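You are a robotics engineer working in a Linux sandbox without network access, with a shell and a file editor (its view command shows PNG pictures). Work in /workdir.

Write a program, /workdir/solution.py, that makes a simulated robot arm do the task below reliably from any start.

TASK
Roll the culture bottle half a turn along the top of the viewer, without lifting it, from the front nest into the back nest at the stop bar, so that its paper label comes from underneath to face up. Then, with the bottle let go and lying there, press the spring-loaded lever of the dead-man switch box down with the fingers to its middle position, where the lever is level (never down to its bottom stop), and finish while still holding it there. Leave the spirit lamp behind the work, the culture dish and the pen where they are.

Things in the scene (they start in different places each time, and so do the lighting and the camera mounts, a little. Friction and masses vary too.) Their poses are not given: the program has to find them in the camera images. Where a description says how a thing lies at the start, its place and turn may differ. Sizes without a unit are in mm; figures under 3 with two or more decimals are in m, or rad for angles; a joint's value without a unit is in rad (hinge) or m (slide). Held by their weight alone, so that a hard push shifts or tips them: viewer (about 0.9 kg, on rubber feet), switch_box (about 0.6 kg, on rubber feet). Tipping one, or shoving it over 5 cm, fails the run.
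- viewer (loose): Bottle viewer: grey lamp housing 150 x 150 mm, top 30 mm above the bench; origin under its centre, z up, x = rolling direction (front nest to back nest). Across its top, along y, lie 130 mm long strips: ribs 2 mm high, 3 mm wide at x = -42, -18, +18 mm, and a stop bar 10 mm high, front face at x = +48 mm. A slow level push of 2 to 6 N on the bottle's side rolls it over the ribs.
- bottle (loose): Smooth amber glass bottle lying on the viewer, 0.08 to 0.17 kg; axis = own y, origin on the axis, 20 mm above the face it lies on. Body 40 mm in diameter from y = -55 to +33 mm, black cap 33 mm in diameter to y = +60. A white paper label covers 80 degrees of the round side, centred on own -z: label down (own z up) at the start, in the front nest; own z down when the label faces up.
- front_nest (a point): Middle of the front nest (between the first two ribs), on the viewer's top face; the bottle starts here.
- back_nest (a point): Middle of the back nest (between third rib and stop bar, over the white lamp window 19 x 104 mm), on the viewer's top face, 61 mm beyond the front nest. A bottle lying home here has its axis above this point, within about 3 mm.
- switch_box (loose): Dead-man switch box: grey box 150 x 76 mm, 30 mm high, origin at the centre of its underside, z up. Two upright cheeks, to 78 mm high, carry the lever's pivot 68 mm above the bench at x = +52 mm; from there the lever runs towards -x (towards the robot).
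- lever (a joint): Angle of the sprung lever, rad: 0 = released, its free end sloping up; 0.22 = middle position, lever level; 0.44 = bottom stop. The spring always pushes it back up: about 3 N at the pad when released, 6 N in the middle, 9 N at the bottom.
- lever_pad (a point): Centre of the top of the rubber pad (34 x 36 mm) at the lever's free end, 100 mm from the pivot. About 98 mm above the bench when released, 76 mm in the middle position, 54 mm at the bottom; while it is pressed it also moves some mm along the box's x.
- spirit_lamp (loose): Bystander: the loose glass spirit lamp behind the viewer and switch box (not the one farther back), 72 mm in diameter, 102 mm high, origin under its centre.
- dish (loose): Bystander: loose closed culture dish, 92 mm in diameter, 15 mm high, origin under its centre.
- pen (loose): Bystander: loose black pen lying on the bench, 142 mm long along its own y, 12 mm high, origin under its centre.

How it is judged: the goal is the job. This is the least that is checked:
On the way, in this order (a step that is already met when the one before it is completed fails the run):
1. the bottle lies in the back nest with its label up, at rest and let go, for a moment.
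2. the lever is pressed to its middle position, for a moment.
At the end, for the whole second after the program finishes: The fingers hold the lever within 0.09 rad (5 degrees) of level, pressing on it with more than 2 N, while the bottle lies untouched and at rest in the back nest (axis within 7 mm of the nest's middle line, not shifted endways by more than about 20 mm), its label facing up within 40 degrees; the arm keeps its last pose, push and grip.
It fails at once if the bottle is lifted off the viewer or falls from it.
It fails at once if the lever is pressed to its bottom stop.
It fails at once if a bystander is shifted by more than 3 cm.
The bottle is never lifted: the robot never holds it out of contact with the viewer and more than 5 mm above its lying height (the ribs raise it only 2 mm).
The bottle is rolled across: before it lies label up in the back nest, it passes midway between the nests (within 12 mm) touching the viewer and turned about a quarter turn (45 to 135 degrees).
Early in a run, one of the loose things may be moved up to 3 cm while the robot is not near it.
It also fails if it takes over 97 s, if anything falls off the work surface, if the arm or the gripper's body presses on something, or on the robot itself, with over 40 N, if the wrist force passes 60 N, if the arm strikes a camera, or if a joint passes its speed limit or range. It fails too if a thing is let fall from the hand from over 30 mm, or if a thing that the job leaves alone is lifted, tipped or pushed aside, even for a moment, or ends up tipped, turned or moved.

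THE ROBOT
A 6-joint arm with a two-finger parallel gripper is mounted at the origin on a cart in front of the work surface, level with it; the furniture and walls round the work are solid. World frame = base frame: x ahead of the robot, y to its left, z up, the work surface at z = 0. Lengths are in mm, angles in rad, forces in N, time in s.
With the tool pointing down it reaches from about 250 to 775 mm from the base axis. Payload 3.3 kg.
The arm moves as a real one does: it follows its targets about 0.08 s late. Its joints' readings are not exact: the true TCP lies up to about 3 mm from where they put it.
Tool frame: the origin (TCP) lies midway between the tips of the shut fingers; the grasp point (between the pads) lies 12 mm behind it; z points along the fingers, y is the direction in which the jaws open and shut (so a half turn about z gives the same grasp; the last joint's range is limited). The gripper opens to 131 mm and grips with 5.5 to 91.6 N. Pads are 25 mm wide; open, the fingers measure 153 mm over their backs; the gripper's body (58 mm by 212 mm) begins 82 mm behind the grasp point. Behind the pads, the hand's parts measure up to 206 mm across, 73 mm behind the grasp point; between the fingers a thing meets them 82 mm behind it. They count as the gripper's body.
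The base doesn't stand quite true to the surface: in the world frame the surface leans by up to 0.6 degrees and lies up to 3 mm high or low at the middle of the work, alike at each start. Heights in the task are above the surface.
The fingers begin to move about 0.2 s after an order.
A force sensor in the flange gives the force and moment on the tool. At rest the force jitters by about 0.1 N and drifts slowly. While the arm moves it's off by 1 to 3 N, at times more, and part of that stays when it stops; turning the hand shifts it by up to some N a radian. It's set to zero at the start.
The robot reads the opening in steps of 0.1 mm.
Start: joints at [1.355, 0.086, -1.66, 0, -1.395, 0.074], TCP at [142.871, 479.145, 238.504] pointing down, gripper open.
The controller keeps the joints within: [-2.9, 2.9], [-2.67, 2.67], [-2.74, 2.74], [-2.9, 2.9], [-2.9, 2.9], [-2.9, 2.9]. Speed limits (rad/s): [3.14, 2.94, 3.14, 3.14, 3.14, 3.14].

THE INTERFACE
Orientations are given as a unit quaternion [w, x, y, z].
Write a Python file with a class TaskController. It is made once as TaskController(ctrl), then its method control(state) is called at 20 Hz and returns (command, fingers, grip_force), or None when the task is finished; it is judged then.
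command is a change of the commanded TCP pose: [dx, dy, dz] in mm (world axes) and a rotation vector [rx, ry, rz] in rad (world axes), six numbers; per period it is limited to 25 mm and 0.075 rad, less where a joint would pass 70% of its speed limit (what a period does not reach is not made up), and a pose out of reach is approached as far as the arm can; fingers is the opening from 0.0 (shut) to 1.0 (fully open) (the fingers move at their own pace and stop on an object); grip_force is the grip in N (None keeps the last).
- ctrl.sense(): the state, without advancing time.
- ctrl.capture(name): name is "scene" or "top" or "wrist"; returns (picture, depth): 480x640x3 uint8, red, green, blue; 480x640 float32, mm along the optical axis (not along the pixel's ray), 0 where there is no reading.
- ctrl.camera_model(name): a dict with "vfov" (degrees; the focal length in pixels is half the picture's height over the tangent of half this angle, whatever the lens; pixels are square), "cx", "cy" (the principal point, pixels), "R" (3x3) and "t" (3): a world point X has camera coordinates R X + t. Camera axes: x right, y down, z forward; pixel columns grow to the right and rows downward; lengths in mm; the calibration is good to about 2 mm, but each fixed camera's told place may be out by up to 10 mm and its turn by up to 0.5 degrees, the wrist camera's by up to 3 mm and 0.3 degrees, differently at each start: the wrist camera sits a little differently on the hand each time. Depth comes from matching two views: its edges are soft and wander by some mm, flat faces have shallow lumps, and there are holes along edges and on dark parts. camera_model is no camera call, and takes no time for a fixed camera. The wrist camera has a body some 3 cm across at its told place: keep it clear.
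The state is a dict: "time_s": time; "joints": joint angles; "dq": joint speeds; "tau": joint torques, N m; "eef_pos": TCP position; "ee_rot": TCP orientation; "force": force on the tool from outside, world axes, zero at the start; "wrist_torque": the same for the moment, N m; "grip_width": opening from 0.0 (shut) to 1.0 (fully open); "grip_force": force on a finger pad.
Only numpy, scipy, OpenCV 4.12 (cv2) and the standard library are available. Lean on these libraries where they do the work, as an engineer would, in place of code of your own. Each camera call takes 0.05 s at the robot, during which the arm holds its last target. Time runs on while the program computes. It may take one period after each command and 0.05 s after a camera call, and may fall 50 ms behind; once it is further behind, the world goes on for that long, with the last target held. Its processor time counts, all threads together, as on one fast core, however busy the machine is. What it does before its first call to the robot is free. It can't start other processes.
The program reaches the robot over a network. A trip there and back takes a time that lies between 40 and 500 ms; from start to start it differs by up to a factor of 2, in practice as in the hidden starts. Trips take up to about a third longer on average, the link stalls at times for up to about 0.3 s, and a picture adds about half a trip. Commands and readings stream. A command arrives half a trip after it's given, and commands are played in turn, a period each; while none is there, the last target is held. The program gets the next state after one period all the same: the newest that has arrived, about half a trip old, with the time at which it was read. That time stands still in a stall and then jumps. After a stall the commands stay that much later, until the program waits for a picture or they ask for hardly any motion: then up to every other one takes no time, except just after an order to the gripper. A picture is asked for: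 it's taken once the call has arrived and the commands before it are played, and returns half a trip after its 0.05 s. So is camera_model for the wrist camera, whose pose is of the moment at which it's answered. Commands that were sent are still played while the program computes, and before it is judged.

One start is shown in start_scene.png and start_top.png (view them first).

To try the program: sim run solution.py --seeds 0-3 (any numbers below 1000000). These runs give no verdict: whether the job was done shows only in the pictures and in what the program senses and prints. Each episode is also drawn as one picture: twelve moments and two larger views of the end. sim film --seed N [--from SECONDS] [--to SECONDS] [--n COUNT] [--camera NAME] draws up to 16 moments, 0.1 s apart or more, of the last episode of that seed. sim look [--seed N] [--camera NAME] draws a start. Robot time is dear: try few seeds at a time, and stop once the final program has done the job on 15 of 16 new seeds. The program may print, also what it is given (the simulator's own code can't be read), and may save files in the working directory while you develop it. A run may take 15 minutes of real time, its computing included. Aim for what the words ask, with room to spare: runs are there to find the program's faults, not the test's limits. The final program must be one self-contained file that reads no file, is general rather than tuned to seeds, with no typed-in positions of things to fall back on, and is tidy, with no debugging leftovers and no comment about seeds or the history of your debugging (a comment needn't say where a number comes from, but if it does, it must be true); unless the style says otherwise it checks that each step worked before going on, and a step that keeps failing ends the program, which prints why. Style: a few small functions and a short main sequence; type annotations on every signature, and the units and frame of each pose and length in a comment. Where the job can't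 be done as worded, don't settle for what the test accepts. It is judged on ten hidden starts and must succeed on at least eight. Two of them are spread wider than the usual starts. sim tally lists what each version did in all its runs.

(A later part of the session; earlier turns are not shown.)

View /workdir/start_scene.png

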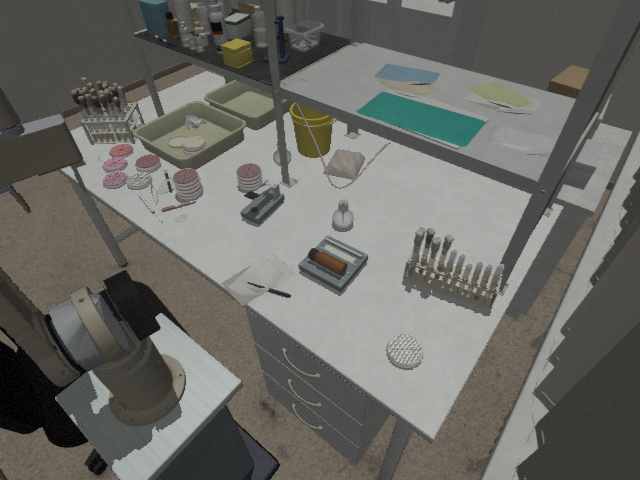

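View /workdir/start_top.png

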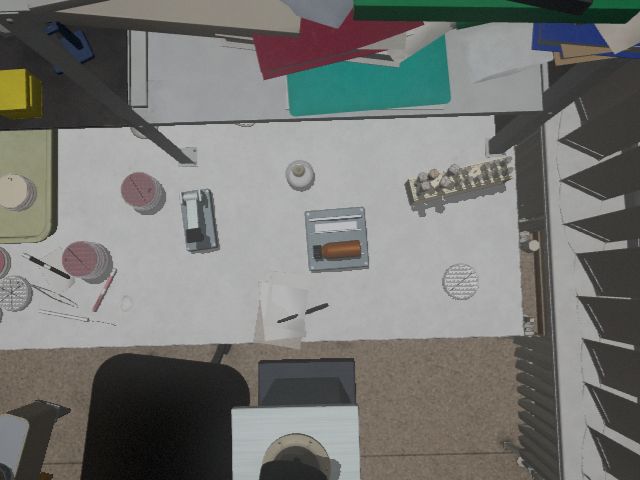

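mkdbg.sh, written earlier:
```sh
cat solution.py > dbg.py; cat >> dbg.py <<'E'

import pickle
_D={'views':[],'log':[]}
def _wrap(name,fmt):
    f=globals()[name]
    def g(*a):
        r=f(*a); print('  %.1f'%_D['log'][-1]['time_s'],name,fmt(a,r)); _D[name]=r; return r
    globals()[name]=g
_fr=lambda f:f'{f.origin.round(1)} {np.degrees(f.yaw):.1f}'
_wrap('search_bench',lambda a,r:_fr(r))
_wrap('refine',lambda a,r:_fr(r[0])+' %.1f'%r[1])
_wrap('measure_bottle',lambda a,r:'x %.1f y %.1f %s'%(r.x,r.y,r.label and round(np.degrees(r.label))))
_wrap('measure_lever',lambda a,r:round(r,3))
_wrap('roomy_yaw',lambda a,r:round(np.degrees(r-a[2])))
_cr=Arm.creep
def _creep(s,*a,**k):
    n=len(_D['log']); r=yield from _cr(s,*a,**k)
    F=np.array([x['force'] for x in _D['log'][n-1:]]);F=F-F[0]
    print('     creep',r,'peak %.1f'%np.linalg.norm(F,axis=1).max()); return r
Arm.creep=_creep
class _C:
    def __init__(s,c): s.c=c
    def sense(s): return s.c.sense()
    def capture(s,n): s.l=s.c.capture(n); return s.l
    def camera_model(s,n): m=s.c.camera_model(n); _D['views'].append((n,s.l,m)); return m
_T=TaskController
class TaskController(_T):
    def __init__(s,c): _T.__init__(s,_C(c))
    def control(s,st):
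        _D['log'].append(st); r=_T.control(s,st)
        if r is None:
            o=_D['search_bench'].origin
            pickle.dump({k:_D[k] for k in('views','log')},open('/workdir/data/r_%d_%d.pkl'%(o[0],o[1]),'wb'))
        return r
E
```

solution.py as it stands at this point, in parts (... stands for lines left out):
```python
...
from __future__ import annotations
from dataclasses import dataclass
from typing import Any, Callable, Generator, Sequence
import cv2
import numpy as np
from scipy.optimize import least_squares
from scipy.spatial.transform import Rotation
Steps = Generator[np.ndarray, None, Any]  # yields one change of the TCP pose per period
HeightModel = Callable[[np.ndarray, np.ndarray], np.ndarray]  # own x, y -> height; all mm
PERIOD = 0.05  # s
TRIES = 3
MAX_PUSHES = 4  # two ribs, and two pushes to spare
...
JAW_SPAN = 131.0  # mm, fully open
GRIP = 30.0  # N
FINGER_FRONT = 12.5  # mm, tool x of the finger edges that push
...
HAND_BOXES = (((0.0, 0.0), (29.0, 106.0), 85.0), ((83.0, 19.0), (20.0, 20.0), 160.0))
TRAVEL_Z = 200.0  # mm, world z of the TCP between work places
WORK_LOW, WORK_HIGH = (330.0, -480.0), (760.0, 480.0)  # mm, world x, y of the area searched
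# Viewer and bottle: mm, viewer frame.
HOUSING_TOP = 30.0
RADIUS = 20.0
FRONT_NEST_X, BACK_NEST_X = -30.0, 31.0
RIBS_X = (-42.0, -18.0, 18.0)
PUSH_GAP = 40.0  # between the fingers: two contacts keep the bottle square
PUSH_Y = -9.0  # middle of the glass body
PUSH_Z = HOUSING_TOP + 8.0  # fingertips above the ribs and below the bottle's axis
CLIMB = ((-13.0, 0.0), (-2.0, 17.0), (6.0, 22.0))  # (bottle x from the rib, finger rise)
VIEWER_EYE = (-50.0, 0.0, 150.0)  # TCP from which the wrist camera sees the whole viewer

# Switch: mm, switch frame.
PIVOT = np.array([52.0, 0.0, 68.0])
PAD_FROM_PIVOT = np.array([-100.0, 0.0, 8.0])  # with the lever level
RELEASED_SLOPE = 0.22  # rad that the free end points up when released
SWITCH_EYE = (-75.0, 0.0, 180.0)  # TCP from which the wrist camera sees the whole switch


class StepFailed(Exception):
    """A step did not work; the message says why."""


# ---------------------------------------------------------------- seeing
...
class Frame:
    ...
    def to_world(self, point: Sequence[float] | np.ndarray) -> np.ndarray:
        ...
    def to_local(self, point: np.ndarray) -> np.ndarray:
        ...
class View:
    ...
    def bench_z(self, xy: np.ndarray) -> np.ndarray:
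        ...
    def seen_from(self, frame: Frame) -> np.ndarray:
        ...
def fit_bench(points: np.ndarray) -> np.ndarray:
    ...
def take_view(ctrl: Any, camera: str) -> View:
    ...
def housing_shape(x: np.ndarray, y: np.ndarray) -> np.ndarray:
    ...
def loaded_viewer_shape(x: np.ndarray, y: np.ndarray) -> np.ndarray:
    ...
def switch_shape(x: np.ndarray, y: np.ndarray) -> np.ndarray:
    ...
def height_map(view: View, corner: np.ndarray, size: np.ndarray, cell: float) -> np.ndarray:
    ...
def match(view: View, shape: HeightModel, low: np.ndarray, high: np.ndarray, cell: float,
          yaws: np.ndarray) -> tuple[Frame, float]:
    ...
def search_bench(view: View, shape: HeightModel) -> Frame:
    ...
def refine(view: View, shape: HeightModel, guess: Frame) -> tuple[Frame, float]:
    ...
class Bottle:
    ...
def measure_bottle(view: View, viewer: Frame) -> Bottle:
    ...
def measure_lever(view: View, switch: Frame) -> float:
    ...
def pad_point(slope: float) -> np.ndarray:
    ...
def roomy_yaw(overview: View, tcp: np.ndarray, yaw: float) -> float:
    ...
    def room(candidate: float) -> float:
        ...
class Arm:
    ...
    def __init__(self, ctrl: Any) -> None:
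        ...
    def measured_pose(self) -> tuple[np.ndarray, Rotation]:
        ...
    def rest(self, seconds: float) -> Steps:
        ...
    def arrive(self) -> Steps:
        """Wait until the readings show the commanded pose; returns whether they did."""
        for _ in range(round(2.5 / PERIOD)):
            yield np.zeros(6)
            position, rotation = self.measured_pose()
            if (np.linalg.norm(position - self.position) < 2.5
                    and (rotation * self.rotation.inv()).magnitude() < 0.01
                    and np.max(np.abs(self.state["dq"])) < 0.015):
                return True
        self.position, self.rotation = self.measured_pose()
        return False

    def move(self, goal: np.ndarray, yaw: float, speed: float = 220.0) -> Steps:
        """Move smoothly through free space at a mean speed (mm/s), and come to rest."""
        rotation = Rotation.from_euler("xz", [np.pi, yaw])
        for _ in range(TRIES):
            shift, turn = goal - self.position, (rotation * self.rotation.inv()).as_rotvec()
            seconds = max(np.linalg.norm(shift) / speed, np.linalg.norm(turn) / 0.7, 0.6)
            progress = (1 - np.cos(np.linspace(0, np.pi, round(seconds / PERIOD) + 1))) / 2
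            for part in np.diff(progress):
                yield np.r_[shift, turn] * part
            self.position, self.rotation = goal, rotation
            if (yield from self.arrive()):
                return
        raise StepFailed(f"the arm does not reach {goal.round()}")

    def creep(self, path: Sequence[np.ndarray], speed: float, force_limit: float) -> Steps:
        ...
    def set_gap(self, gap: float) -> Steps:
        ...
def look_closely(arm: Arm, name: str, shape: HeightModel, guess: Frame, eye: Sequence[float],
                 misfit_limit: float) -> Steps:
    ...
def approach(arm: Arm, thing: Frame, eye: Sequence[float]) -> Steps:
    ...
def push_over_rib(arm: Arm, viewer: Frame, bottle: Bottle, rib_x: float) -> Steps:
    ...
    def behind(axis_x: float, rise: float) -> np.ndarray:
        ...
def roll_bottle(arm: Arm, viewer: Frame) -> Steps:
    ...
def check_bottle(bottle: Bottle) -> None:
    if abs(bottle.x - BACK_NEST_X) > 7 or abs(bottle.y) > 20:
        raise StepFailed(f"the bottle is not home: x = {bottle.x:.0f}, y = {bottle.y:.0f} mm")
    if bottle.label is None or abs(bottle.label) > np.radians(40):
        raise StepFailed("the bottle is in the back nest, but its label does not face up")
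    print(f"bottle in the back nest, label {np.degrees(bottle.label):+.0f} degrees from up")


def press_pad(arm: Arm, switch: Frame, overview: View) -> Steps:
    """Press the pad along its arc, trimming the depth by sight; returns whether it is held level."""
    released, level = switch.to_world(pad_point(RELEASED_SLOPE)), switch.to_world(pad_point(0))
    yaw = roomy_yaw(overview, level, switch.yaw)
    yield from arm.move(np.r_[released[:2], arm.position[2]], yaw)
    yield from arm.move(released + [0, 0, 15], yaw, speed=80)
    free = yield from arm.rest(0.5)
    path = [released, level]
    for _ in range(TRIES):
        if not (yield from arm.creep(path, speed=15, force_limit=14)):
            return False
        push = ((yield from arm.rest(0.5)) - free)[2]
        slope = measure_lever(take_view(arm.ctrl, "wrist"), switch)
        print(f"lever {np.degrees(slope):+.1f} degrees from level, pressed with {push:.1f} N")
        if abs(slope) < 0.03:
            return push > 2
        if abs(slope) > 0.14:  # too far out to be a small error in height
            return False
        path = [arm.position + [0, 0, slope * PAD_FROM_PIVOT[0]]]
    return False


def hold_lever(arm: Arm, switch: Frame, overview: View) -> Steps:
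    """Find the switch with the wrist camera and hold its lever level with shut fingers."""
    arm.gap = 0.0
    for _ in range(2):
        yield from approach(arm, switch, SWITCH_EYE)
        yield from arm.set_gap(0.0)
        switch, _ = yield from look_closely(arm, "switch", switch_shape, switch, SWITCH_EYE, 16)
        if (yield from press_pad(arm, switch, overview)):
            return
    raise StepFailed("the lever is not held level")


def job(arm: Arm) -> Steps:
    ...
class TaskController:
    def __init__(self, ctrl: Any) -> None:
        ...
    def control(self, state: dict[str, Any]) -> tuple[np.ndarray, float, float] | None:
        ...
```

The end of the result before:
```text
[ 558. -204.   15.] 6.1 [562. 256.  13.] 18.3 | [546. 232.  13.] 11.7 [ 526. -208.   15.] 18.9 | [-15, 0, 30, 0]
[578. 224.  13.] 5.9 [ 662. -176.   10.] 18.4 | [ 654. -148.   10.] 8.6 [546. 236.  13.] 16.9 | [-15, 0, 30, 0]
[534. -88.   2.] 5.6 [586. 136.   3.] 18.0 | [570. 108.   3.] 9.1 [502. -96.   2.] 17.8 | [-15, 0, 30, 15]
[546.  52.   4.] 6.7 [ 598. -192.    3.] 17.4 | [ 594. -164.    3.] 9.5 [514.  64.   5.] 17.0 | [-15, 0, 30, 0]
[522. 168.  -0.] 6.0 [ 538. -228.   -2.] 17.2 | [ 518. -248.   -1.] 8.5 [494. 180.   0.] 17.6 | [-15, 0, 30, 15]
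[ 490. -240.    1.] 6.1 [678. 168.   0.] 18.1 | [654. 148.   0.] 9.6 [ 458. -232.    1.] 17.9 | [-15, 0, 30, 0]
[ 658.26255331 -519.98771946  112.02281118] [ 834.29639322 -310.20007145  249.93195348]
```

```bash
cd /workdir; sim run solution.py --seeds 100-107
```

```text
seed 100: ran (49.82 s, 1.59 s of it while the program computed)
  peaks (forces smoothed over 0.04 s; joint_speed as a share of its limit): {'wrist_N': 6.84, 'joint_speed': 0.41}
  printed:
    bottle in the back nest, label +3 degrees from up
    lever -0.5 degrees from level, pressed with 5.3 N
seed 101: ran (45.15 s, 1.62 s of it while the program computed)
  peaks (forces smoothed over 0.04 s; joint_speed as a share of its limit): {'wrist_N': 7.12, 'joint_speed': 0.29}
  printed:
    bottle in the back nest, label +4 degrees from up
    lever -1.1 degrees from level, pressed with 6.4 N
seed 102: ran (68.22 s, 1.83 s of it while the program computed)
  peaks (forces smoothed over 0.04 s; joint_speed as a share of its limit): {'wrist_N': 8.63, 'joint_speed': 0.28}
  printed:
    bottle in the back nest, label +3 degrees from up
    lever -2.6 degrees from level, pressed with 7.3 N
    lever -2.8 degrees from level, pressed with 7.7 N
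    gave up: the lever is not held level
seed 103: ran (64.05 s, 1.83 s of it while the program computed)
  peaks (forces smoothed over 0.04 s; joint_speed as a share of its limit): {'wrist_N': 7.9, 'joint_speed': 0.34}
  printed:
    bottle in the back nest, label +7 degrees from up
    lever -2.6 degrees from level, pressed with 6.8 N
    lever -2.3 degrees from level, pressed with 7.3 N
    gave up: the lever is not held level
seed 104: ran (49.61 s, 1.52 s of it while the program computed)
  peaks (forces smoothed over 0.04 s; joint_speed as a share of its limit): {'wrist_N': 5.91, 'joint_speed': 0.42}
  printed:
    bottle in the back nest, label -1 degrees from up
    lever -0.3 degrees from level, pressed with 5.1 N
seed 105: ran (41.85 s, 1.32 s of it while the program computed)
  peaks (forces smoothed over 0.04 s; joint_speed as a share of its limit): {'wrist_N': 6.34, 'joint_speed': 0.28}
  printed:
    bottle in the back nest, label +5 degrees from up
    lever -1.1 degrees from level, pressed with 6.3 N
seed 106: ran (44.8 s, 1.57 s of it while the program computed)
  peaks (forces smoothed over 0.04 s; joint_speed as a share of its limit): {'wrist_N': 5.87, 'joint_speed': 0.34}
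  printed:
    bottle in the back nest, label +5 degrees from up
    lever -0.1 degrees from level, pressed with 5.4 N
seed 107: ran (52.48 s, 1.61 s of it while the program computed)
  peaks (forces smoothed over 0.04 s; joint_speed as a share of its limit): {'wrist_N': 6.7, 'joint_speed': 0.26}
  printed:
    bottle in the back nest, label +1 degrees from up
    lever -0.7 degrees from level, pressed with 6.4 N
seed 100 drawn, picture: /workdir/pics/film_20_100.png
seed 101 drawn, picture: /workdir/pics/film_20_101.png
seed 102 drawn, picture: /workdir/pics/film_20_102.png
seed 103 drawn, picture: /workdir/pics/film_20_103.png
seed 104 drawn, picture: /workdir/pics/film_20_104.png
seed 105 drawn, picture: /workdir/pics/film_20_105.png
seed 106 drawn, picture: /workdir/pics/film_20_106.png
seed 107 drawn, picture: /workdir/pics/film_20_107.png
8 run
```

```bash
cd /workdir; rm data/r_*; sh mkdbg.sh; sim run dbg.py --seeds 102; cat > t3.py <<'E'
import pickle,glob,numpy as np
d=pickle.load(open(glob.glob('data/r_*')[0],'rb'))
L=d['log']
for s in L[-330::4]: print(round(s['time_s'],2),s['eef_pos'].round(1),s['force'].round(1),abs(s['dq']).max().round(3),s['ee_rot'].round(4))
E
python3 t3.py
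```

View /workdir/pics/film_20_102.png

```text
seed 102: ran (68.22 s, 1.83 s of it while the program computed)
  peaks (forces smoothed over 0.04 s; joint_speed as a share of its limit): {'wrist_N': 8.63, 'joint_speed': 0.28}
  printed:
      0.0 search_bench [526.  180.   14.9] -5.0
      0.0 search_bench [ 618.  -208.    12.6] 5.0
      4.2 refine [514.  175.2  -1.4] -7.5 3.5
      6.5 refine [515.2 175.2  -1.5] -7.5 4.0
      6.5 measure_bottle x -31.5 y -6.8 None
         creep True peak 1.1
         creep True peak 1.7
      17.6 refine [514.  175.2  -1.4] -8.0 3.9
      17.6 measure_bottle x -1.7 y -6.3 None
         creep True peak 1.6
         creep True peak 1.4
      29.4 refine [515.2 175.2  -1.4] -7.5 3.8
      29.4 measure_bottle x 28.7 y -6.4 3
    bottle in the back nest, label +3 degrees from up
      35.0 refine [ 583.2 -218.8   -2.7] 1.5 8.7
      37.3 refine [ 583.8 -220.    -2.8] 0.5 9.1
      37.3 roomy_yaw 0
         creep True peak 8.5
      45.0 measure_lever -0.046
    lever -2.6 degrees from level, pressed with 7.3 N
         creep False peak 3.2
      55.3 refine [ 583.8 -220.    -2.5] 0.5 8.7
      55.3 roomy_yaw 0
         creep True peak 7.9
      62.7 measure_lever -0.05
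    lever -2.8 degrees from level, pressed with 7.7 N
         creep False peak 3.8
    gave up: the lever is not held level
seed 102 drawn, picture: /workdir/pics/film_21_102.png
1 run
48.03 [ 537.4 -219.4   74.2] [ 2.6 -3.7  7.2] 0.002 [6.0e-04 1.0e+00 5.5e-03 1.6e-03]
48.23 [ 537.4 -219.4   74.2] [ 2.6 -3.9  7.3] 0.002 [6.0e-04 1.0e+00 5.5e-03 1.6e-03]
48.46 [ 537.4 -219.4   74.2] [ 2.7 -4.   7.2] 0.003 [6.0e-04 1.0e+00 5.5e-03 1.6e-03]
48.62 [ 537.4 -219.4   74.2] [ 2.6 -3.8  7.5] 0.001 [6.0e-04 1.0e+00 5.5e-03 1.6e-03]
48.84 [ 537.4 -219.4   74.2] [ 2.5 -3.7  7.3] 0.003 [6.0e-04 1.0e+00 5.5e-03 1.6e-03]
49.02 [ 537.4 -219.4   74.2] [ 2.5 -3.9  7.4] 0.003 [6.0e-04 1.0e+00 5.5e-03 1.6e-03]
49.25 [ 536.9 -219.1   74.5] [ 5.3 -1.   5.8] 0.087 [3.0e-04 1.0e+00 5.5e-03 9.0e-04]
49.46 [ 533.1 -217.9  109.7] [ 1.1  0.3 -2.2] 0.623 [-0.0018  1.      0.0055 -0.0053]
49.64 [ 536.1 -218.9  167.4] [0.5 1.  0.6] 0.393 [-6.0e-04  1.0e+00  5.5e-03 -1.8e-03]
49.86 [ 536.8 -219.1  200.1] [0.  0.3 0.8] 0.062 [-6.0e-04  1.0e+00  5.6e-03 -1.6e-03]
50.04 [ 535.5 -219.6  200.9] [ 0.2  0.5 -0.6] 0.012 [-0.001   1.      0.0049 -0.0029]
50.26 [ 535.3 -220.   202.5] [ 0.2  0.3 -0.3] 0.012 [-8.0e-04  1.0e+00  4.5e-03 -2.2e-03]
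50.42 [ 535.7 -220.3  203.6] [ 0.5  0.7 -0.3] 0.011 [-5.0e-04  1.0e+00  4.4e-03 -1.4e-03]
50.62 [ 529.4 -220.9  206. ] [ 1.   0.3 -0.2] 0.206 [-3.0e-04  1.0e+00  4.2e-03 -9.0e-04]
50.85 [ 511.9 -221.2  204.8] [ 0.5 -0.8 -1. ] 0.166 [-6.0e-04  1.0e+00  3.3e-03 -1.7e-03]
51.05 [ 506.8 -221.6  204.8] [ 0.6  0.4 -0. ] 0.005 [-4.e-04  1.e+00  3.e-03 -1.e-03]
51.25 [ 507.  -221.7  204.8] [0.4 0.2 0.1] 0.001 [-3.0e-04  1.0e+00  3.1e-03 -7.0e-04]
51.42 [ 507.1 -221.6  204.8] [0.4 0.2 0. ] 0.007 [-4.0e-04  1.0e+00  3.1e-03 -6.0e-04]
51.61 [ 507.2 -221.5  204.8] [0.4 0.  0.1] 0.003 [-4.e-04  1.e+00  3.e-03 -5.e-04]
51.84 [ 507.1 -221.5  204.2] [ 0.5  0.2 -0.1] 0.004 [-7.0e-04  1.0e+00  3.0e-03 -1.1e-03]
52.02 [ 507.  -221.5  203.8] [0.4 0.2 0.2] 0.002 [-7.0e-04  1.0e+00  3.0e-03 -1.3e-03]
52.23 [ 507.  -221.5  203.8] [ 0.5  0.1 -0. ] 0.003 [-8.0e-04  1.0e+00  3.0e-03 -1.4e-03]
52.42 [ 507.  -221.5  203.8] [0.4 0.1 0.2] 0.002 [-8.0e-04  1.0e+00  3.0e-03 -1.4e-03]
52.65 [ 507.  -221.5  203.8] [0.3 0.2 0.1] 0.002 [-8.0e-04  1.0e+00  3.0e-03 -1.4e-03]
52.86 [ 507.  -221.5  203.8] [ 0.2 -0.   0.2] 0.002 [-8.0e-04  1.0e+00  3.0e-03 -1.4e-03]
52.99 [ 507.  -221.5  203.8] [0.3 0.1 0.1] 0.003 [-8.0e-04  1.0e+00  3.0e-03 -1.4e-03]
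53.18 [ 507.  -221.5  203.8] [0.4 0.3 0.1] 0.001 [-8.0e-04  1.0e+00  3.0e-03 -1.4e-03]
53.42 [ 507.  -221.5  203.8] [0.5 0.4 0.2] 0.002 [-8.0e-04  1.0e+00  3.0e-03 -1.4e-03]
53.6 [ 507.2 -221.5  203.8] [0.5 0.4 0.1] 0.016 [-7.0e-04  1.0e+00  3.0e-03 -1.2e-03]
53.86 [ 509.  -222.2  202.9] [-0.1  0.2 -0. ] 0.029 [0.e+00 1.e+00 3.e-03 8.e-04]
54.03 [ 509.6 -221.7  201.4] [ 0.1 -0.1 -0.2] 0.021 [2.0e-04 1.0e+00 3.7e-03 1.2e-03]
54.23 [ 509.3 -220.8  200.4] [-0.  -0.2  0.1] 0.003 [-1.0e-04  1.0e+00  4.3e-03  5.0e-04]
54.43 [ 509.2 -220.5  200.3] [0.3 0.1 0.6] 0.005 [-1.0e-04  1.0e+00  4.6e-03  4.0e-04]
54.64 [ 509.2 -220.4  200.1] [0.2 0.2 0.1] 0.018 [-2.0e-04  1.0e+00  4.6e-03  3.0e-04]
54.85 [ 509.4 -220.5  193.7] [ 1.2 -0.1  0.1] 0.11 [0.0e+00 1.0e+00 4.6e-03 9.0e-04]
55.05 [ 508.8 -220.3  181.5] [-0.6  0.4 -1.2] 0.095 [-3.0e-04  1.0e+00  4.6e-03 -2.0e-04]
55.26 [ 508.9 -220.3  176.9] [-0.   0.2  0.5] 0.004 [-3.0e-04  1.0e+00  4.5e-03 -2.0e-04]
56.58 [ 508.8 -220.6  176.9] [0.1 0.2 0. ] 0.004 [ 1.0e-04  1.0e+00  4.6e-03 -4.0e-04]
56.74 [ 508.8 -220.6  176.9] [ 0.1  0.3 -0.2] 0.002 [ 1.0e-04  1.0e+00  4.6e-03 -4.0e-04]
56.95 [ 514.5 -220.8  178.7] [-0.5 -0.  -0.2] 0.185 [0.0011 1.     0.0044 0.0023]
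57.19 [ 533.7 -220.8  177.5] [0.3 0.3 0.1] 0.186 [8.0e-04 1.0e+00 4.7e-03 1.5e-03]
57.36 [ 540.6 -220.5  176.8] [ 0.9  0.7 -0.2] 0.048 [4.0e-04 1.0e+00 4.8e-03 4.0e-04]
57.58 [ 540.6 -220.4  176.9] [0.5 0.7 0.1] 0.002 [ 3.0e-04  1.0e+00  4.7e-03 -0.0e+00]
57.73 [ 540.6 -220.4  176.9] [0.1 0.8 0. ] 0.002 [ 2.0e-04  1.0e+00  4.7e-03 -1.0e-04]
57.98 [ 540.3 -220.3  176.3] [-0.1  0.3  1.1] 0.07 [ 2.0e-04  1.0e+00  4.7e-03 -3.0e-04]
58.12 [ 541.1 -220.6  168.1] [-0.2  0.2  1.6] 0.212 [0.0011 1.     0.0047 0.0023]
58.38 [ 539.8 -220.2  133.9] [ 0.3  0.5 -0.1] 0.238 [ 2.0e-04  1.0e+00  4.8e-03 -3.0e-04]
58.59 [ 539.7 -220.1  113.3] [-0.1 -0.  -0.9] 0.109 [ 0.0e+00  1.0e+00  4.8e-03 -7.0e-04]
58.73 [ 539.9 -220.2  109.8] [-0.2 -0.  -0.4] 0.01 [ 1.0e-04  1.0e+00  4.8e-03 -5.0e-04]
58.97 [ 540.  -220.2  109.8] [0.4 0.5 0. ] 0.001 [ 1.0e-04  1.0e+00  4.8e-03 -4.0e-04]
59.17 [ 540.  -220.2  109.8] [ 0.2  0.6 -0.2] 0.002 [ 2.0e-04  1.0e+00  4.8e-03 -3.0e-04]
59.38 [ 540.  -220.2  109.8] [ 0.3  0.5 -0.1] 0.002 [ 1.0e-04  1.0e+00  4.8e-03 -3.0e-04]
59.59 [ 540.  -220.2  109.8] [0.3 0.5 0.2] 0.003 [ 2.0e-04  1.0e+00  4.8e-03 -4.0e-04]
59.79 [ 541.1 -220.6  109.8] [0.3 0.2 0. ] 0.027 [7.0e-04 1.0e+00 4.8e-03 1.2e-03]
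59.98 [ 541.1 -220.6  107.9] [0.1 0.7 0. ] 0.03 [9.0e-04 1.0e+00 4.8e-03 1.8e-03]
60.19 [ 540.5 -220.4  103.5] [0.4 1.  0.2] 0.027 [5.0e-04 1.0e+00 4.8e-03 6.0e-04]
60.39 [ 540.3 -220.3  100.6] [-1.3  0.3  3.3] 0.03 [4.0e-04 1.0e+00 4.8e-03 2.0e-04]
60.58 [ 540.2 -220.3   97.6] [-1.5  0.6  4.1] 0.029 [3.0e-04 1.0e+00 4.8e-03 1.0e-04]
60.79 [ 540.1 -220.2   94.4] [-1.9 -0.   4.3] 0.032 [3.0e-04 1.0e+00 4.8e-03 1.0e-04]
60.96 [ 539.7 -220.1   92.1] [-1.8 -0.5  4.3] 0.031 [4.0e-04 1.0e+00 4.8e-03 2.0e-04]
61.19 [ 539.2 -220.1   88.7] [-1.9 -0.2  4.6] 0.031 [4.0e-04 1.0e+00 4.6e-03 3.0e-04]
61.37 [ 538.7 -220.2   86.2] [-0.8  0.5  5. ] 0.031 [3.0e-04 1.0e+00 4.4e-03 4.0e-04]
61.58 [ 538.2 -220.2   83.1] [0.3 0.8 5.3] 0.029 [2.0e-04 1.0e+00 4.5e-03 6.0e-04]
61.79 [ 537.9 -220.3   80.3] [0.2 0.8 5.5] 0.031 [2.0e-04 1.0e+00 4.5e-03 9.0e-04]
61.96 [ 537.6 -220.2   78. ] [1.2 1.4 5.8] 0.03 [2.0e-04 1.0e+00 4.5e-03 1.1e-03]
62.19 [ 537.4 -220.3   75. ] [1.3 1.3 7.7] 0.029 [3.0e-04 1.0e+00 4.5e-03 1.6e-03]
62.36 [ 537.3 -220.3   74.2] [1.9 1.3 7.5] 0.003 [3.0e-04 1.0e+00 4.5e-03 1.7e-03]
62.55 [ 537.3 -220.3   74.2] [1.6 1.1 7.7] 0.002 [4.0e-04 1.0e+00 4.5e-03 1.7e-03]
62.74 [ 537.3 -220.3   74.2] [1.8 1.4 7.6] 0.002 [3.0e-04 1.0e+00 4.6e-03 1.7e-03]
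63.92 [ 537.4 -220.3   74.2] [2.1 1.4 7.5] 0.003 [4.0e-04 1.0e+00 4.5e-03 1.7e-03]
64.12 [ 537.3 -220.3   74.2] [1.9 1.4 7.6] 0.003 [4.0e-04 1.0e+00 4.5e-03 1.7e-03]
64.3 [ 537.3 -220.3   74.2] [1.8 1.2 7.7] 0.002 [4.0e-04 1.0e+00 4.5e-03 1.7e-03]
64.51 [ 537.2 -220.2   74.2] [5.  0.7 7.1] 0.001 [3.0e-04 1.0e+00 4.5e-03 1.5e-03]
64.72 [ 537.2 -220.2   74.2] [5.2 0.1 7.3] 0.003 [3.0e-04 1.0e+00 4.5e-03 1.4e-03]
64.92 [ 537.2 -220.2   74.2] [5.1 0.3 7.5] 0.002 [3.0e-04 1.0e+00 4.5e-03 1.5e-03]
65.11 [ 537.2 -220.2   74.2] [4.9 0.3 7.1] 0.003 [3.0e-04 1.0e+00 4.6e-03 1.5e-03]
65.3 [ 537.2 -220.2   74.2] [5.  0.3 7.1] 0.002 [3.0e-04 1.0e+00 4.5e-03 1.5e-03]
65.51 [ 537.2 -220.2   74.2] [5.2 0.5 7.2] 0.003 [3.0e-04 1.0e+00 4.6e-03 1.5e-03]
65.68 [ 537.2 -220.2   74.2] [5.2 0.4 7.3] 0.003 [3.0e-04 1.0e+00 4.5e-03 1.4e-03]
65.88 [ 537.2 -220.2   74.2] [4.9 0.1 7.3] 0.001 [3.0e-04 1.0e+00 4.5e-03 1.5e-03]
66.12 [ 537.2 -220.2   74.2] [5.1 0.1 7.3] 0.001 [3.0e-04 1.0e+00 4.5e-03 1.5e-03]
66.33 [ 537.2 -220.2   74.2] [4.9 0.2 7.1] 0.004 [3.0e-04 1.0e+00 4.5e-03 1.4e-03]
66.49 [ 537.2 -220.2   74.2] [5.  0.1 7.1] 0.002 [3.0e-04 1.0e+00 4.6e-03 1.4e-03]
```

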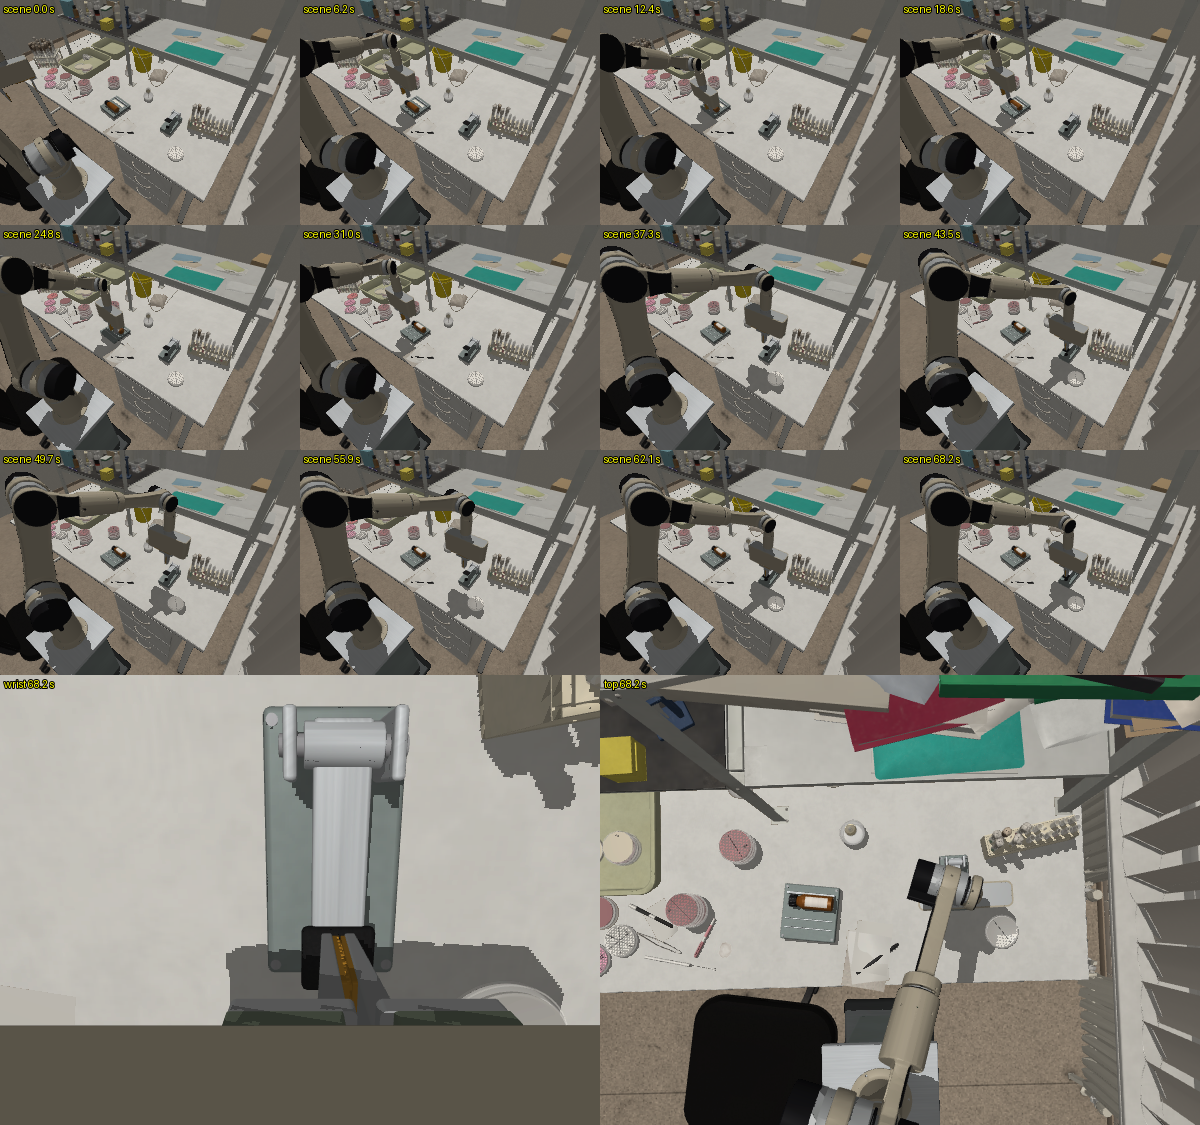

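```bash
cd /workdir; python3 - <<'E'
s=open('solution.py').read()
def rep(a,b):
    global s
    assert s.count(a)==1,a
    s=s.replace(a,b)
rep("HOUSING_TOP + 8.0","HOUSING_TOP + 10.0")
rep('''released
SWITCH_EYE''','''released
FIRST_STOP_SLOPE = 0.09  # rad short of level at which the lever is first measured
SWITCH_EYE''')
rep('''                return True
        self.position, self.rotation = self.measured_pose()
        return False
''','''                return True
        return False
''')
rep('''            if (yield from self.arrive()):
                return
''','''            if (yield from self.arrive()):
                return
            self.position, self.rotation = self.measured_pose()
''')
a=s.index('def press_pad');b=s.index('def hold_lever')
s=s[:a]+'''def press_pad(arm: Arm, switch: Frame, overview: View) -> Steps:
    """Press the pad along its arc, finishing by sight; returns whether the lever is held level.

    Level is approached from above only: joint friction swallows small reversals.
    """
    released, level = switch.to_world(pad_point(RELEASED_SLOPE)), switch.to_world(pad_point(0))
    yaw = roomy_yaw(overview, level, switch.yaw)
    yield from arm.move(np.r_[released[:2], arm.position[2]], yaw)
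    yield from arm.move(released + [0, 0, 15], yaw, speed=80)
    free = yield from arm.rest(0.5)
    path = [released, switch.to_world(pad_point(FIRST_STOP_SLOPE))]
    for _ in range(TRIES):
        yield from arm.creep(path, speed=15, force_limit=14)
        push = ((yield from arm.rest(0.5)) - free)[2]
        slope = measure_lever(take_view(arm.ctrl, "wrist"), switch)
        print(f"lever {np.degrees(slope):+.1f} degrees from level, pressed with {push:.1f} N")
        if not 0.02 < slope < RELEASED_SLOPE - 0.05 or push > 12:  # there, missed or blocked
            break
        path = [arm.position + level - switch.to_world(pad_point(slope))]
    return abs(slope) < 0.05 and 2 < push < 12


'''+s[b:]
open('solution.py','w').write(s)
E
sim run solution.py --seeds 102-103; sim run solution.py --seeds 200-207
```

```text
seed 102: ran (48.88 s, 1.54 s of it while the program computed)
  peaks (forces smoothed over 0.04 s; joint_speed as a share of its limit): {'wrist_N': 6.06, 'joint_speed': 0.28}
  printed:
    bottle in the back nest, label +1 degrees from up
    lever +2.1 degrees from level, pressed with 4.7 N
    lever -0.1 degrees from level, pressed with 5.5 N
seed 103: ran (45.53 s, 1.57 s of it while the program computed)
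  peaks (forces smoothed over 0.04 s; joint_speed as a share of its limit): {'wrist_N': 5.84, 'joint_speed': 0.34}
  printed:
    bottle in the back nest, label +5 degrees from up
    lever +2.1 degrees from level, pressed with 4.1 N
    lever +0.2 degrees from level, pressed with 4.7 N
seed 102 drawn, picture: /workdir/pics/film_23_102.png
seed 103 drawn, picture: /workdir/pics/film_23_103.png
2 run
seed 200: ran (45.47 s, 1.57 s of it while the program computed)
  peaks (forces smoothed over 0.04 s; joint_speed as a share of its limit): {'wrist_N': 6.33, 'joint_speed': 0.38}
  printed:
    bottle in the back nest, label +4 degrees from up
    lever +2.0 degrees from level, pressed with 4.4 N
    lever +0.1 degrees from level, pressed with 5.1 N
seed 201: ran (53.0 s, 1.63 s of it while the program computed)
  peaks (forces smoothed over 0.04 s; joint_speed as a share of its limit): {'wrist_N': 6.36, 'joint_speed': 0.25}
  printed:
    bottle in the back nest, label +2 degrees from up
    lever +3.3 degrees from level, pressed with 4.7 N
    lever +0.3 degrees from level, pressed with 5.1 N
seed 202: ran (47.01 s, 1.62 s of it while the program computed)
  peaks (forces smoothed over 0.04 s; joint_speed as a share of its limit): {'wrist_N': 6.4, 'joint_speed': 0.33}
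  printed:
    bottle in the back nest, label +1 degrees from up
    lever +3.1 degrees from level, pressed with 4.7 N
    lever +0.2 degrees from level, pressed with 5.1 N
seed 203: ran (54.64 s, 1.6 s of it while the program computed)
  peaks (forces smoothed over 0.04 s; joint_speed as a share of its limit): {'wrist_N': 5.5, 'joint_speed': 0.36}
  printed:
    bottle in the back nest, label -1 degrees from up
    lever +4.1 degrees from level, pressed with 3.8 N
    lever +0.5 degrees from level, pressed with 4.7 N
seed 204: ran (46.26 s, 1.57 s of it while the program computed)
  peaks (forces smoothed over 0.04 s; joint_speed as a share of its limit): {'wrist_N': 5.95, 'joint_speed': 0.27}
  printed:
    bottle in the back nest, label +2 degrees from up
    lever +2.4 degrees from level, pressed with 4.2 N
    lever +0.1 degrees from level, pressed with 5.1 N
seed 205: ran (45.67 s, 1.55 s of it while the program computed)
  peaks (forces smoothed over 0.04 s; joint_speed as a share of its limit): {'wrist_N': 6.22, 'joint_speed': 0.39}
  printed:
    bottle in the back nest, label +0 degrees from up
    lever +4.4 degrees from level, pressed with 4.8 N
    lever +0.3 degrees from level, pressed with 5.8 N
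seed 206: ran (51.5 s, 1.62 s of it while the program computed)
  peaks (forces smoothed over 0.04 s; joint_speed as a share of its limit): {'wrist_N': 5.78, 'joint_speed': 0.29}
  printed:
    bottle in the back nest, label -2 degrees from up
    lever +3.9 degrees from level, pressed with 4.7 N
    lever +0.1 degrees from level, pressed with 5.6 N
seed 207: ran (49.75 s, 1.58 s of it while the program computed)
  peaks (forces smoothed over 0.04 s; joint_speed as a share of its limit): {'wrist_N': 6.16, 'joint_speed': 0.24}
  printed:
    bottle in the back nest, label +1 degrees from up
    lever +3.7 degrees from level, pressed with 4.9 N
    lever +0.5 degrees from level, pressed with 5.5 N
seed 200 drawn, picture: /workdir/pics/film_31_200.png
seed 201 drawn, picture: /workdir/pics/film_31_201.png
seed 202 drawn, picture: /workdir/pics/film_31_202.png
seed 203 drawn, picture: /workdir/pics/film_31_203.png
seed 204 drawn, picture: /workdir/pics/film_31_204.png
seed 205 drawn, picture: /workdir/pics/film_31_205.png
seed 206 drawn, picture: /workdir/pics/film_31_206.png
seed 207 drawn, picture: /workdir/pics/film_31_207.png
8 run
```

```bash
cd /workdir; sim run solution.py --seeds 208-215 | grep -v drawn; sim tally; python3 - <<'E'
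import cv2,glob,numpy as np
ims=[cv2.imread(sorted(glob.glob(f'pics/film_*_{s}.png'))[-1]) for s in range(200,216)]
t=[np.hstack([cv2.resize(i[675:1045,150:520],(230,230)),cv2.resize(i[780:1010,720:1060],(340,230))]) for i in ims]
cv2.imwrite('pics/ends.png',np.vstack([np.hstack(t[i:i+3]+[t[0]*0]*(3-len(t[i:i+3]))) for i in range(0,16,3)]))
E
```

View /workdir/pics/ends.png

```text
seed 208: ran (49.18 s, 1.57 s of it while the program computed)
  peaks (forces smoothed over 0.04 s; joint_speed as a share of its limit): {'wrist_N': 5.33, 'joint_speed': 0.31}
  printed:
    bottle in the back nest, label +3 degrees from up
    lever +4.1 degrees from level, pressed with 4.5 N
    lever +0.5 degrees from level, pressed with 5.0 N
seed 209: ran (50.28 s, 1.62 s of it while the program computed)
  peaks (forces smoothed over 0.04 s; joint_speed as a share of its limit): {'wrist_N': 6.27, 'joint_speed': 0.27}
  printed:
    bottle in the back nest, label +5 degrees from up
    lever +3.1 degrees from level, pressed with 4.3 N
    lever +0.4 degrees from level, pressed with 4.9 N
seed 210: ran (47.97 s, 1.62 s of it while the program computed)
  peaks (forces smoothed over 0.04 s; joint_speed as a share of its limit): {'wrist_N': 5.86, 'joint_speed': 0.36}
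  printed:
    bottle in the back nest, label +2 degrees from up
    lever +4.3 degrees from level, pressed with 4.0 N
    lever +0.2 degrees from level, pressed with 5.0 N
seed 211: ran (51.32 s, 1.44 s of it while the program computed)
  peaks (forces smoothed over 0.04 s; joint_speed as a share of its limit): {'wrist_N': 6.44, 'joint_speed': 0.24}
  printed:
    bottle in the back nest, label +4 degrees from up
    lever +2.5 degrees from level, pressed with 5.4 N
    lever +0.2 degrees from level, pressed with 5.1 N
seed 212: ran (58.14 s, 1.48 s of it while the program computed)
  peaks (forces smoothed over 0.04 s; joint_speed as a share of its limit): {'wrist_N': 2.65, 'joint_speed': 0.36}
  printed:
    gave up: the bottle stays at x = -17 mm on the viewer
seed 213: ran (50.23 s, 1.59 s of it while the program computed)
  peaks (forces smoothed over 0.04 s; joint_speed as a share of its limit): {'wrist_N': 5.67, 'joint_speed': 0.29}
  printed:
    bottle in the back nest, label +6 degrees from up
    lever +4.2 degrees from level, pressed with 4.4 N
    lever +0.2 degrees from level, pressed with 4.8 N
seed 214: ran (41.65 s, 1.35 s of it while the program computed)
  peaks (forces smoothed over 0.04 s; joint_speed as a share of its limit): {'wrist_N': 5.93, 'joint_speed': 0.26}
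  printed:
    bottle in the back nest, label +2 degrees from up
    lever +2.3 degrees from level, pressed with 4.6 N
    lever +0.1 degrees from level, pressed with 4.9 N
seed 215: ran (48.0 s, 1.59 s of it while the program computed)
  peaks (forces smoothed over 0.04 s; joint_speed as a share of its limit): {'wrist_N': 6.0, 'joint_speed': 0.23}
  printed:
    bottle in the back nest, label +4 degrees from up
    lever +2.8 degrees from level, pressed with 4.1 N
    lever -0.0 degrees from level, pressed with 5.0 N
8 run
version 1, probe.py: 6 runs, on seeds 0-5; peak wrist force 0 N, highest fall 0 mm, largest shift of a thing to be left alone 0 mm
version 2, e1.py: 2 runs, on seeds 0-1; peak wrist force 7 N, highest fall 0 mm, largest shift of a thing to be left alone 0 mm
version 3, dbg.py: 4 runs, on seeds 0-3; peak wrist force 7 N, highest fall 0 mm, largest shift of a thing to be left alone 0 mm
version 4, solution.py: 8 runs, on seeds 100-107; peak wrist force 9 N, highest fall 0 mm, largest shift of a thing to be left alone 0 mm
version 5, dbg.py: 1 runs, on seeds 102; peak wrist force 9 N, highest fall 0 mm, largest shift of a thing to be left alone 0 mm
version 6, solution.py as it stands: 18 runs, on seeds 102-103,200-215; peak wrist force 6 N, highest fall 0 mm, largest shift of a thing to be left alone 0 mm
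```

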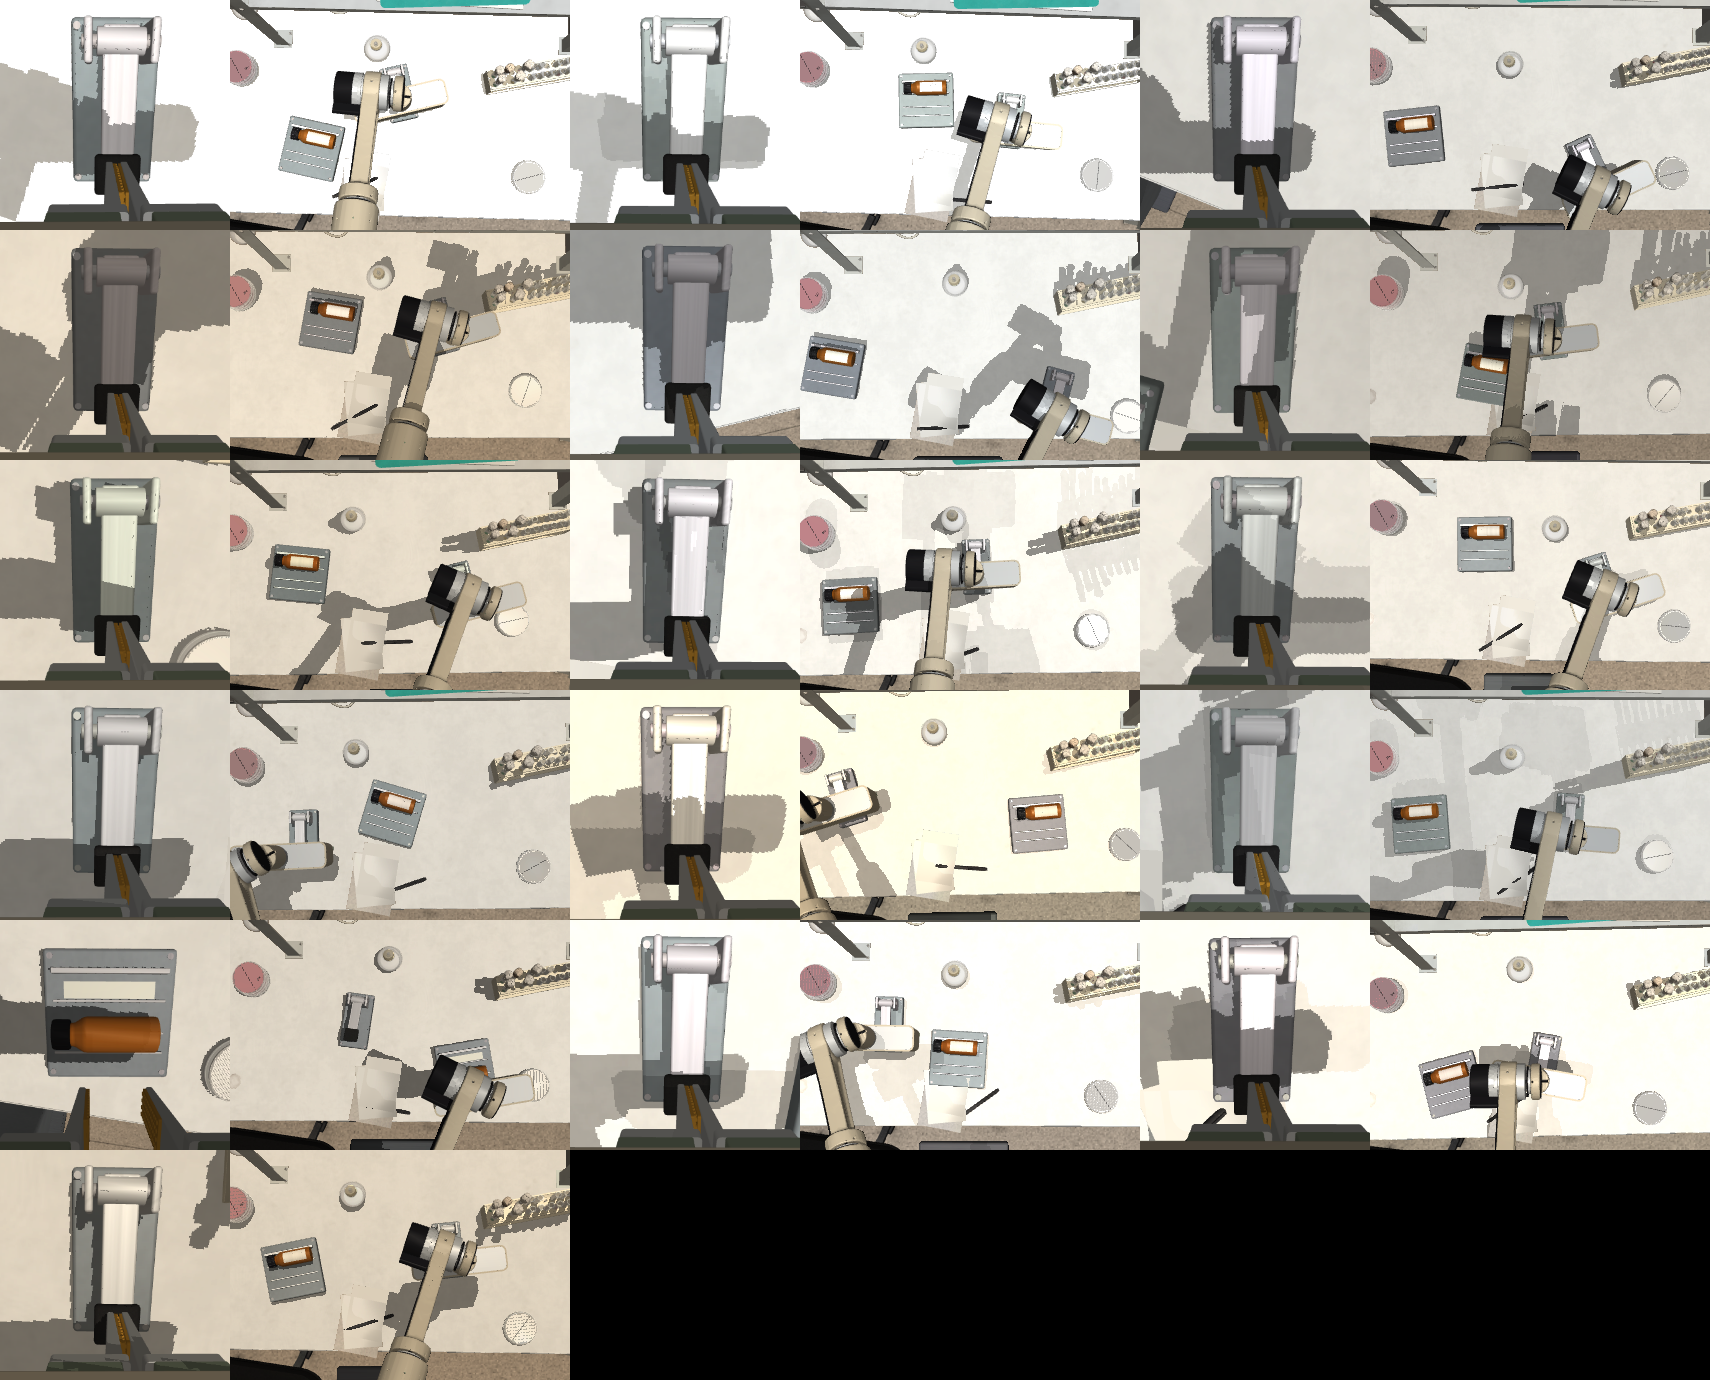

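```bash
cd /workdir; sim film --seed 212 --from 11 --to 18 --n 12 --camera wrist
```

```text
picture: /workdir/pics/part_1_212.png
```

View /workdir/pics/part_1_212.png

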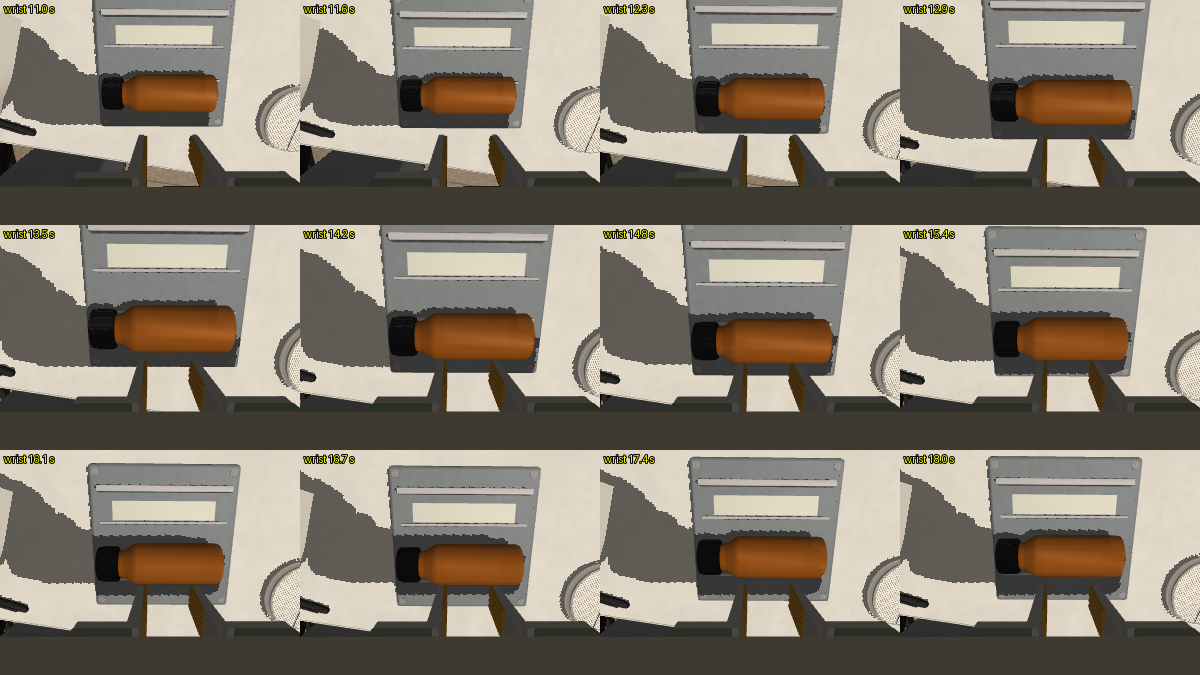

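```bash
cd /workdir; rm -rf data __pycache__ base.py dbg.py e1.py probe.py t[123].py v[1-5].py mkdbg.sh; ls; sim tally | tail -1
```

```text
pics
solution.py
start_scene.png
start_top.png
version 6, solution.py as it stands: 18 runs, on seeds 102-103,200-215; peak wrist force 6 N, highest fall 0 mm, largest shift of a thing to be left alone 0 mm
```

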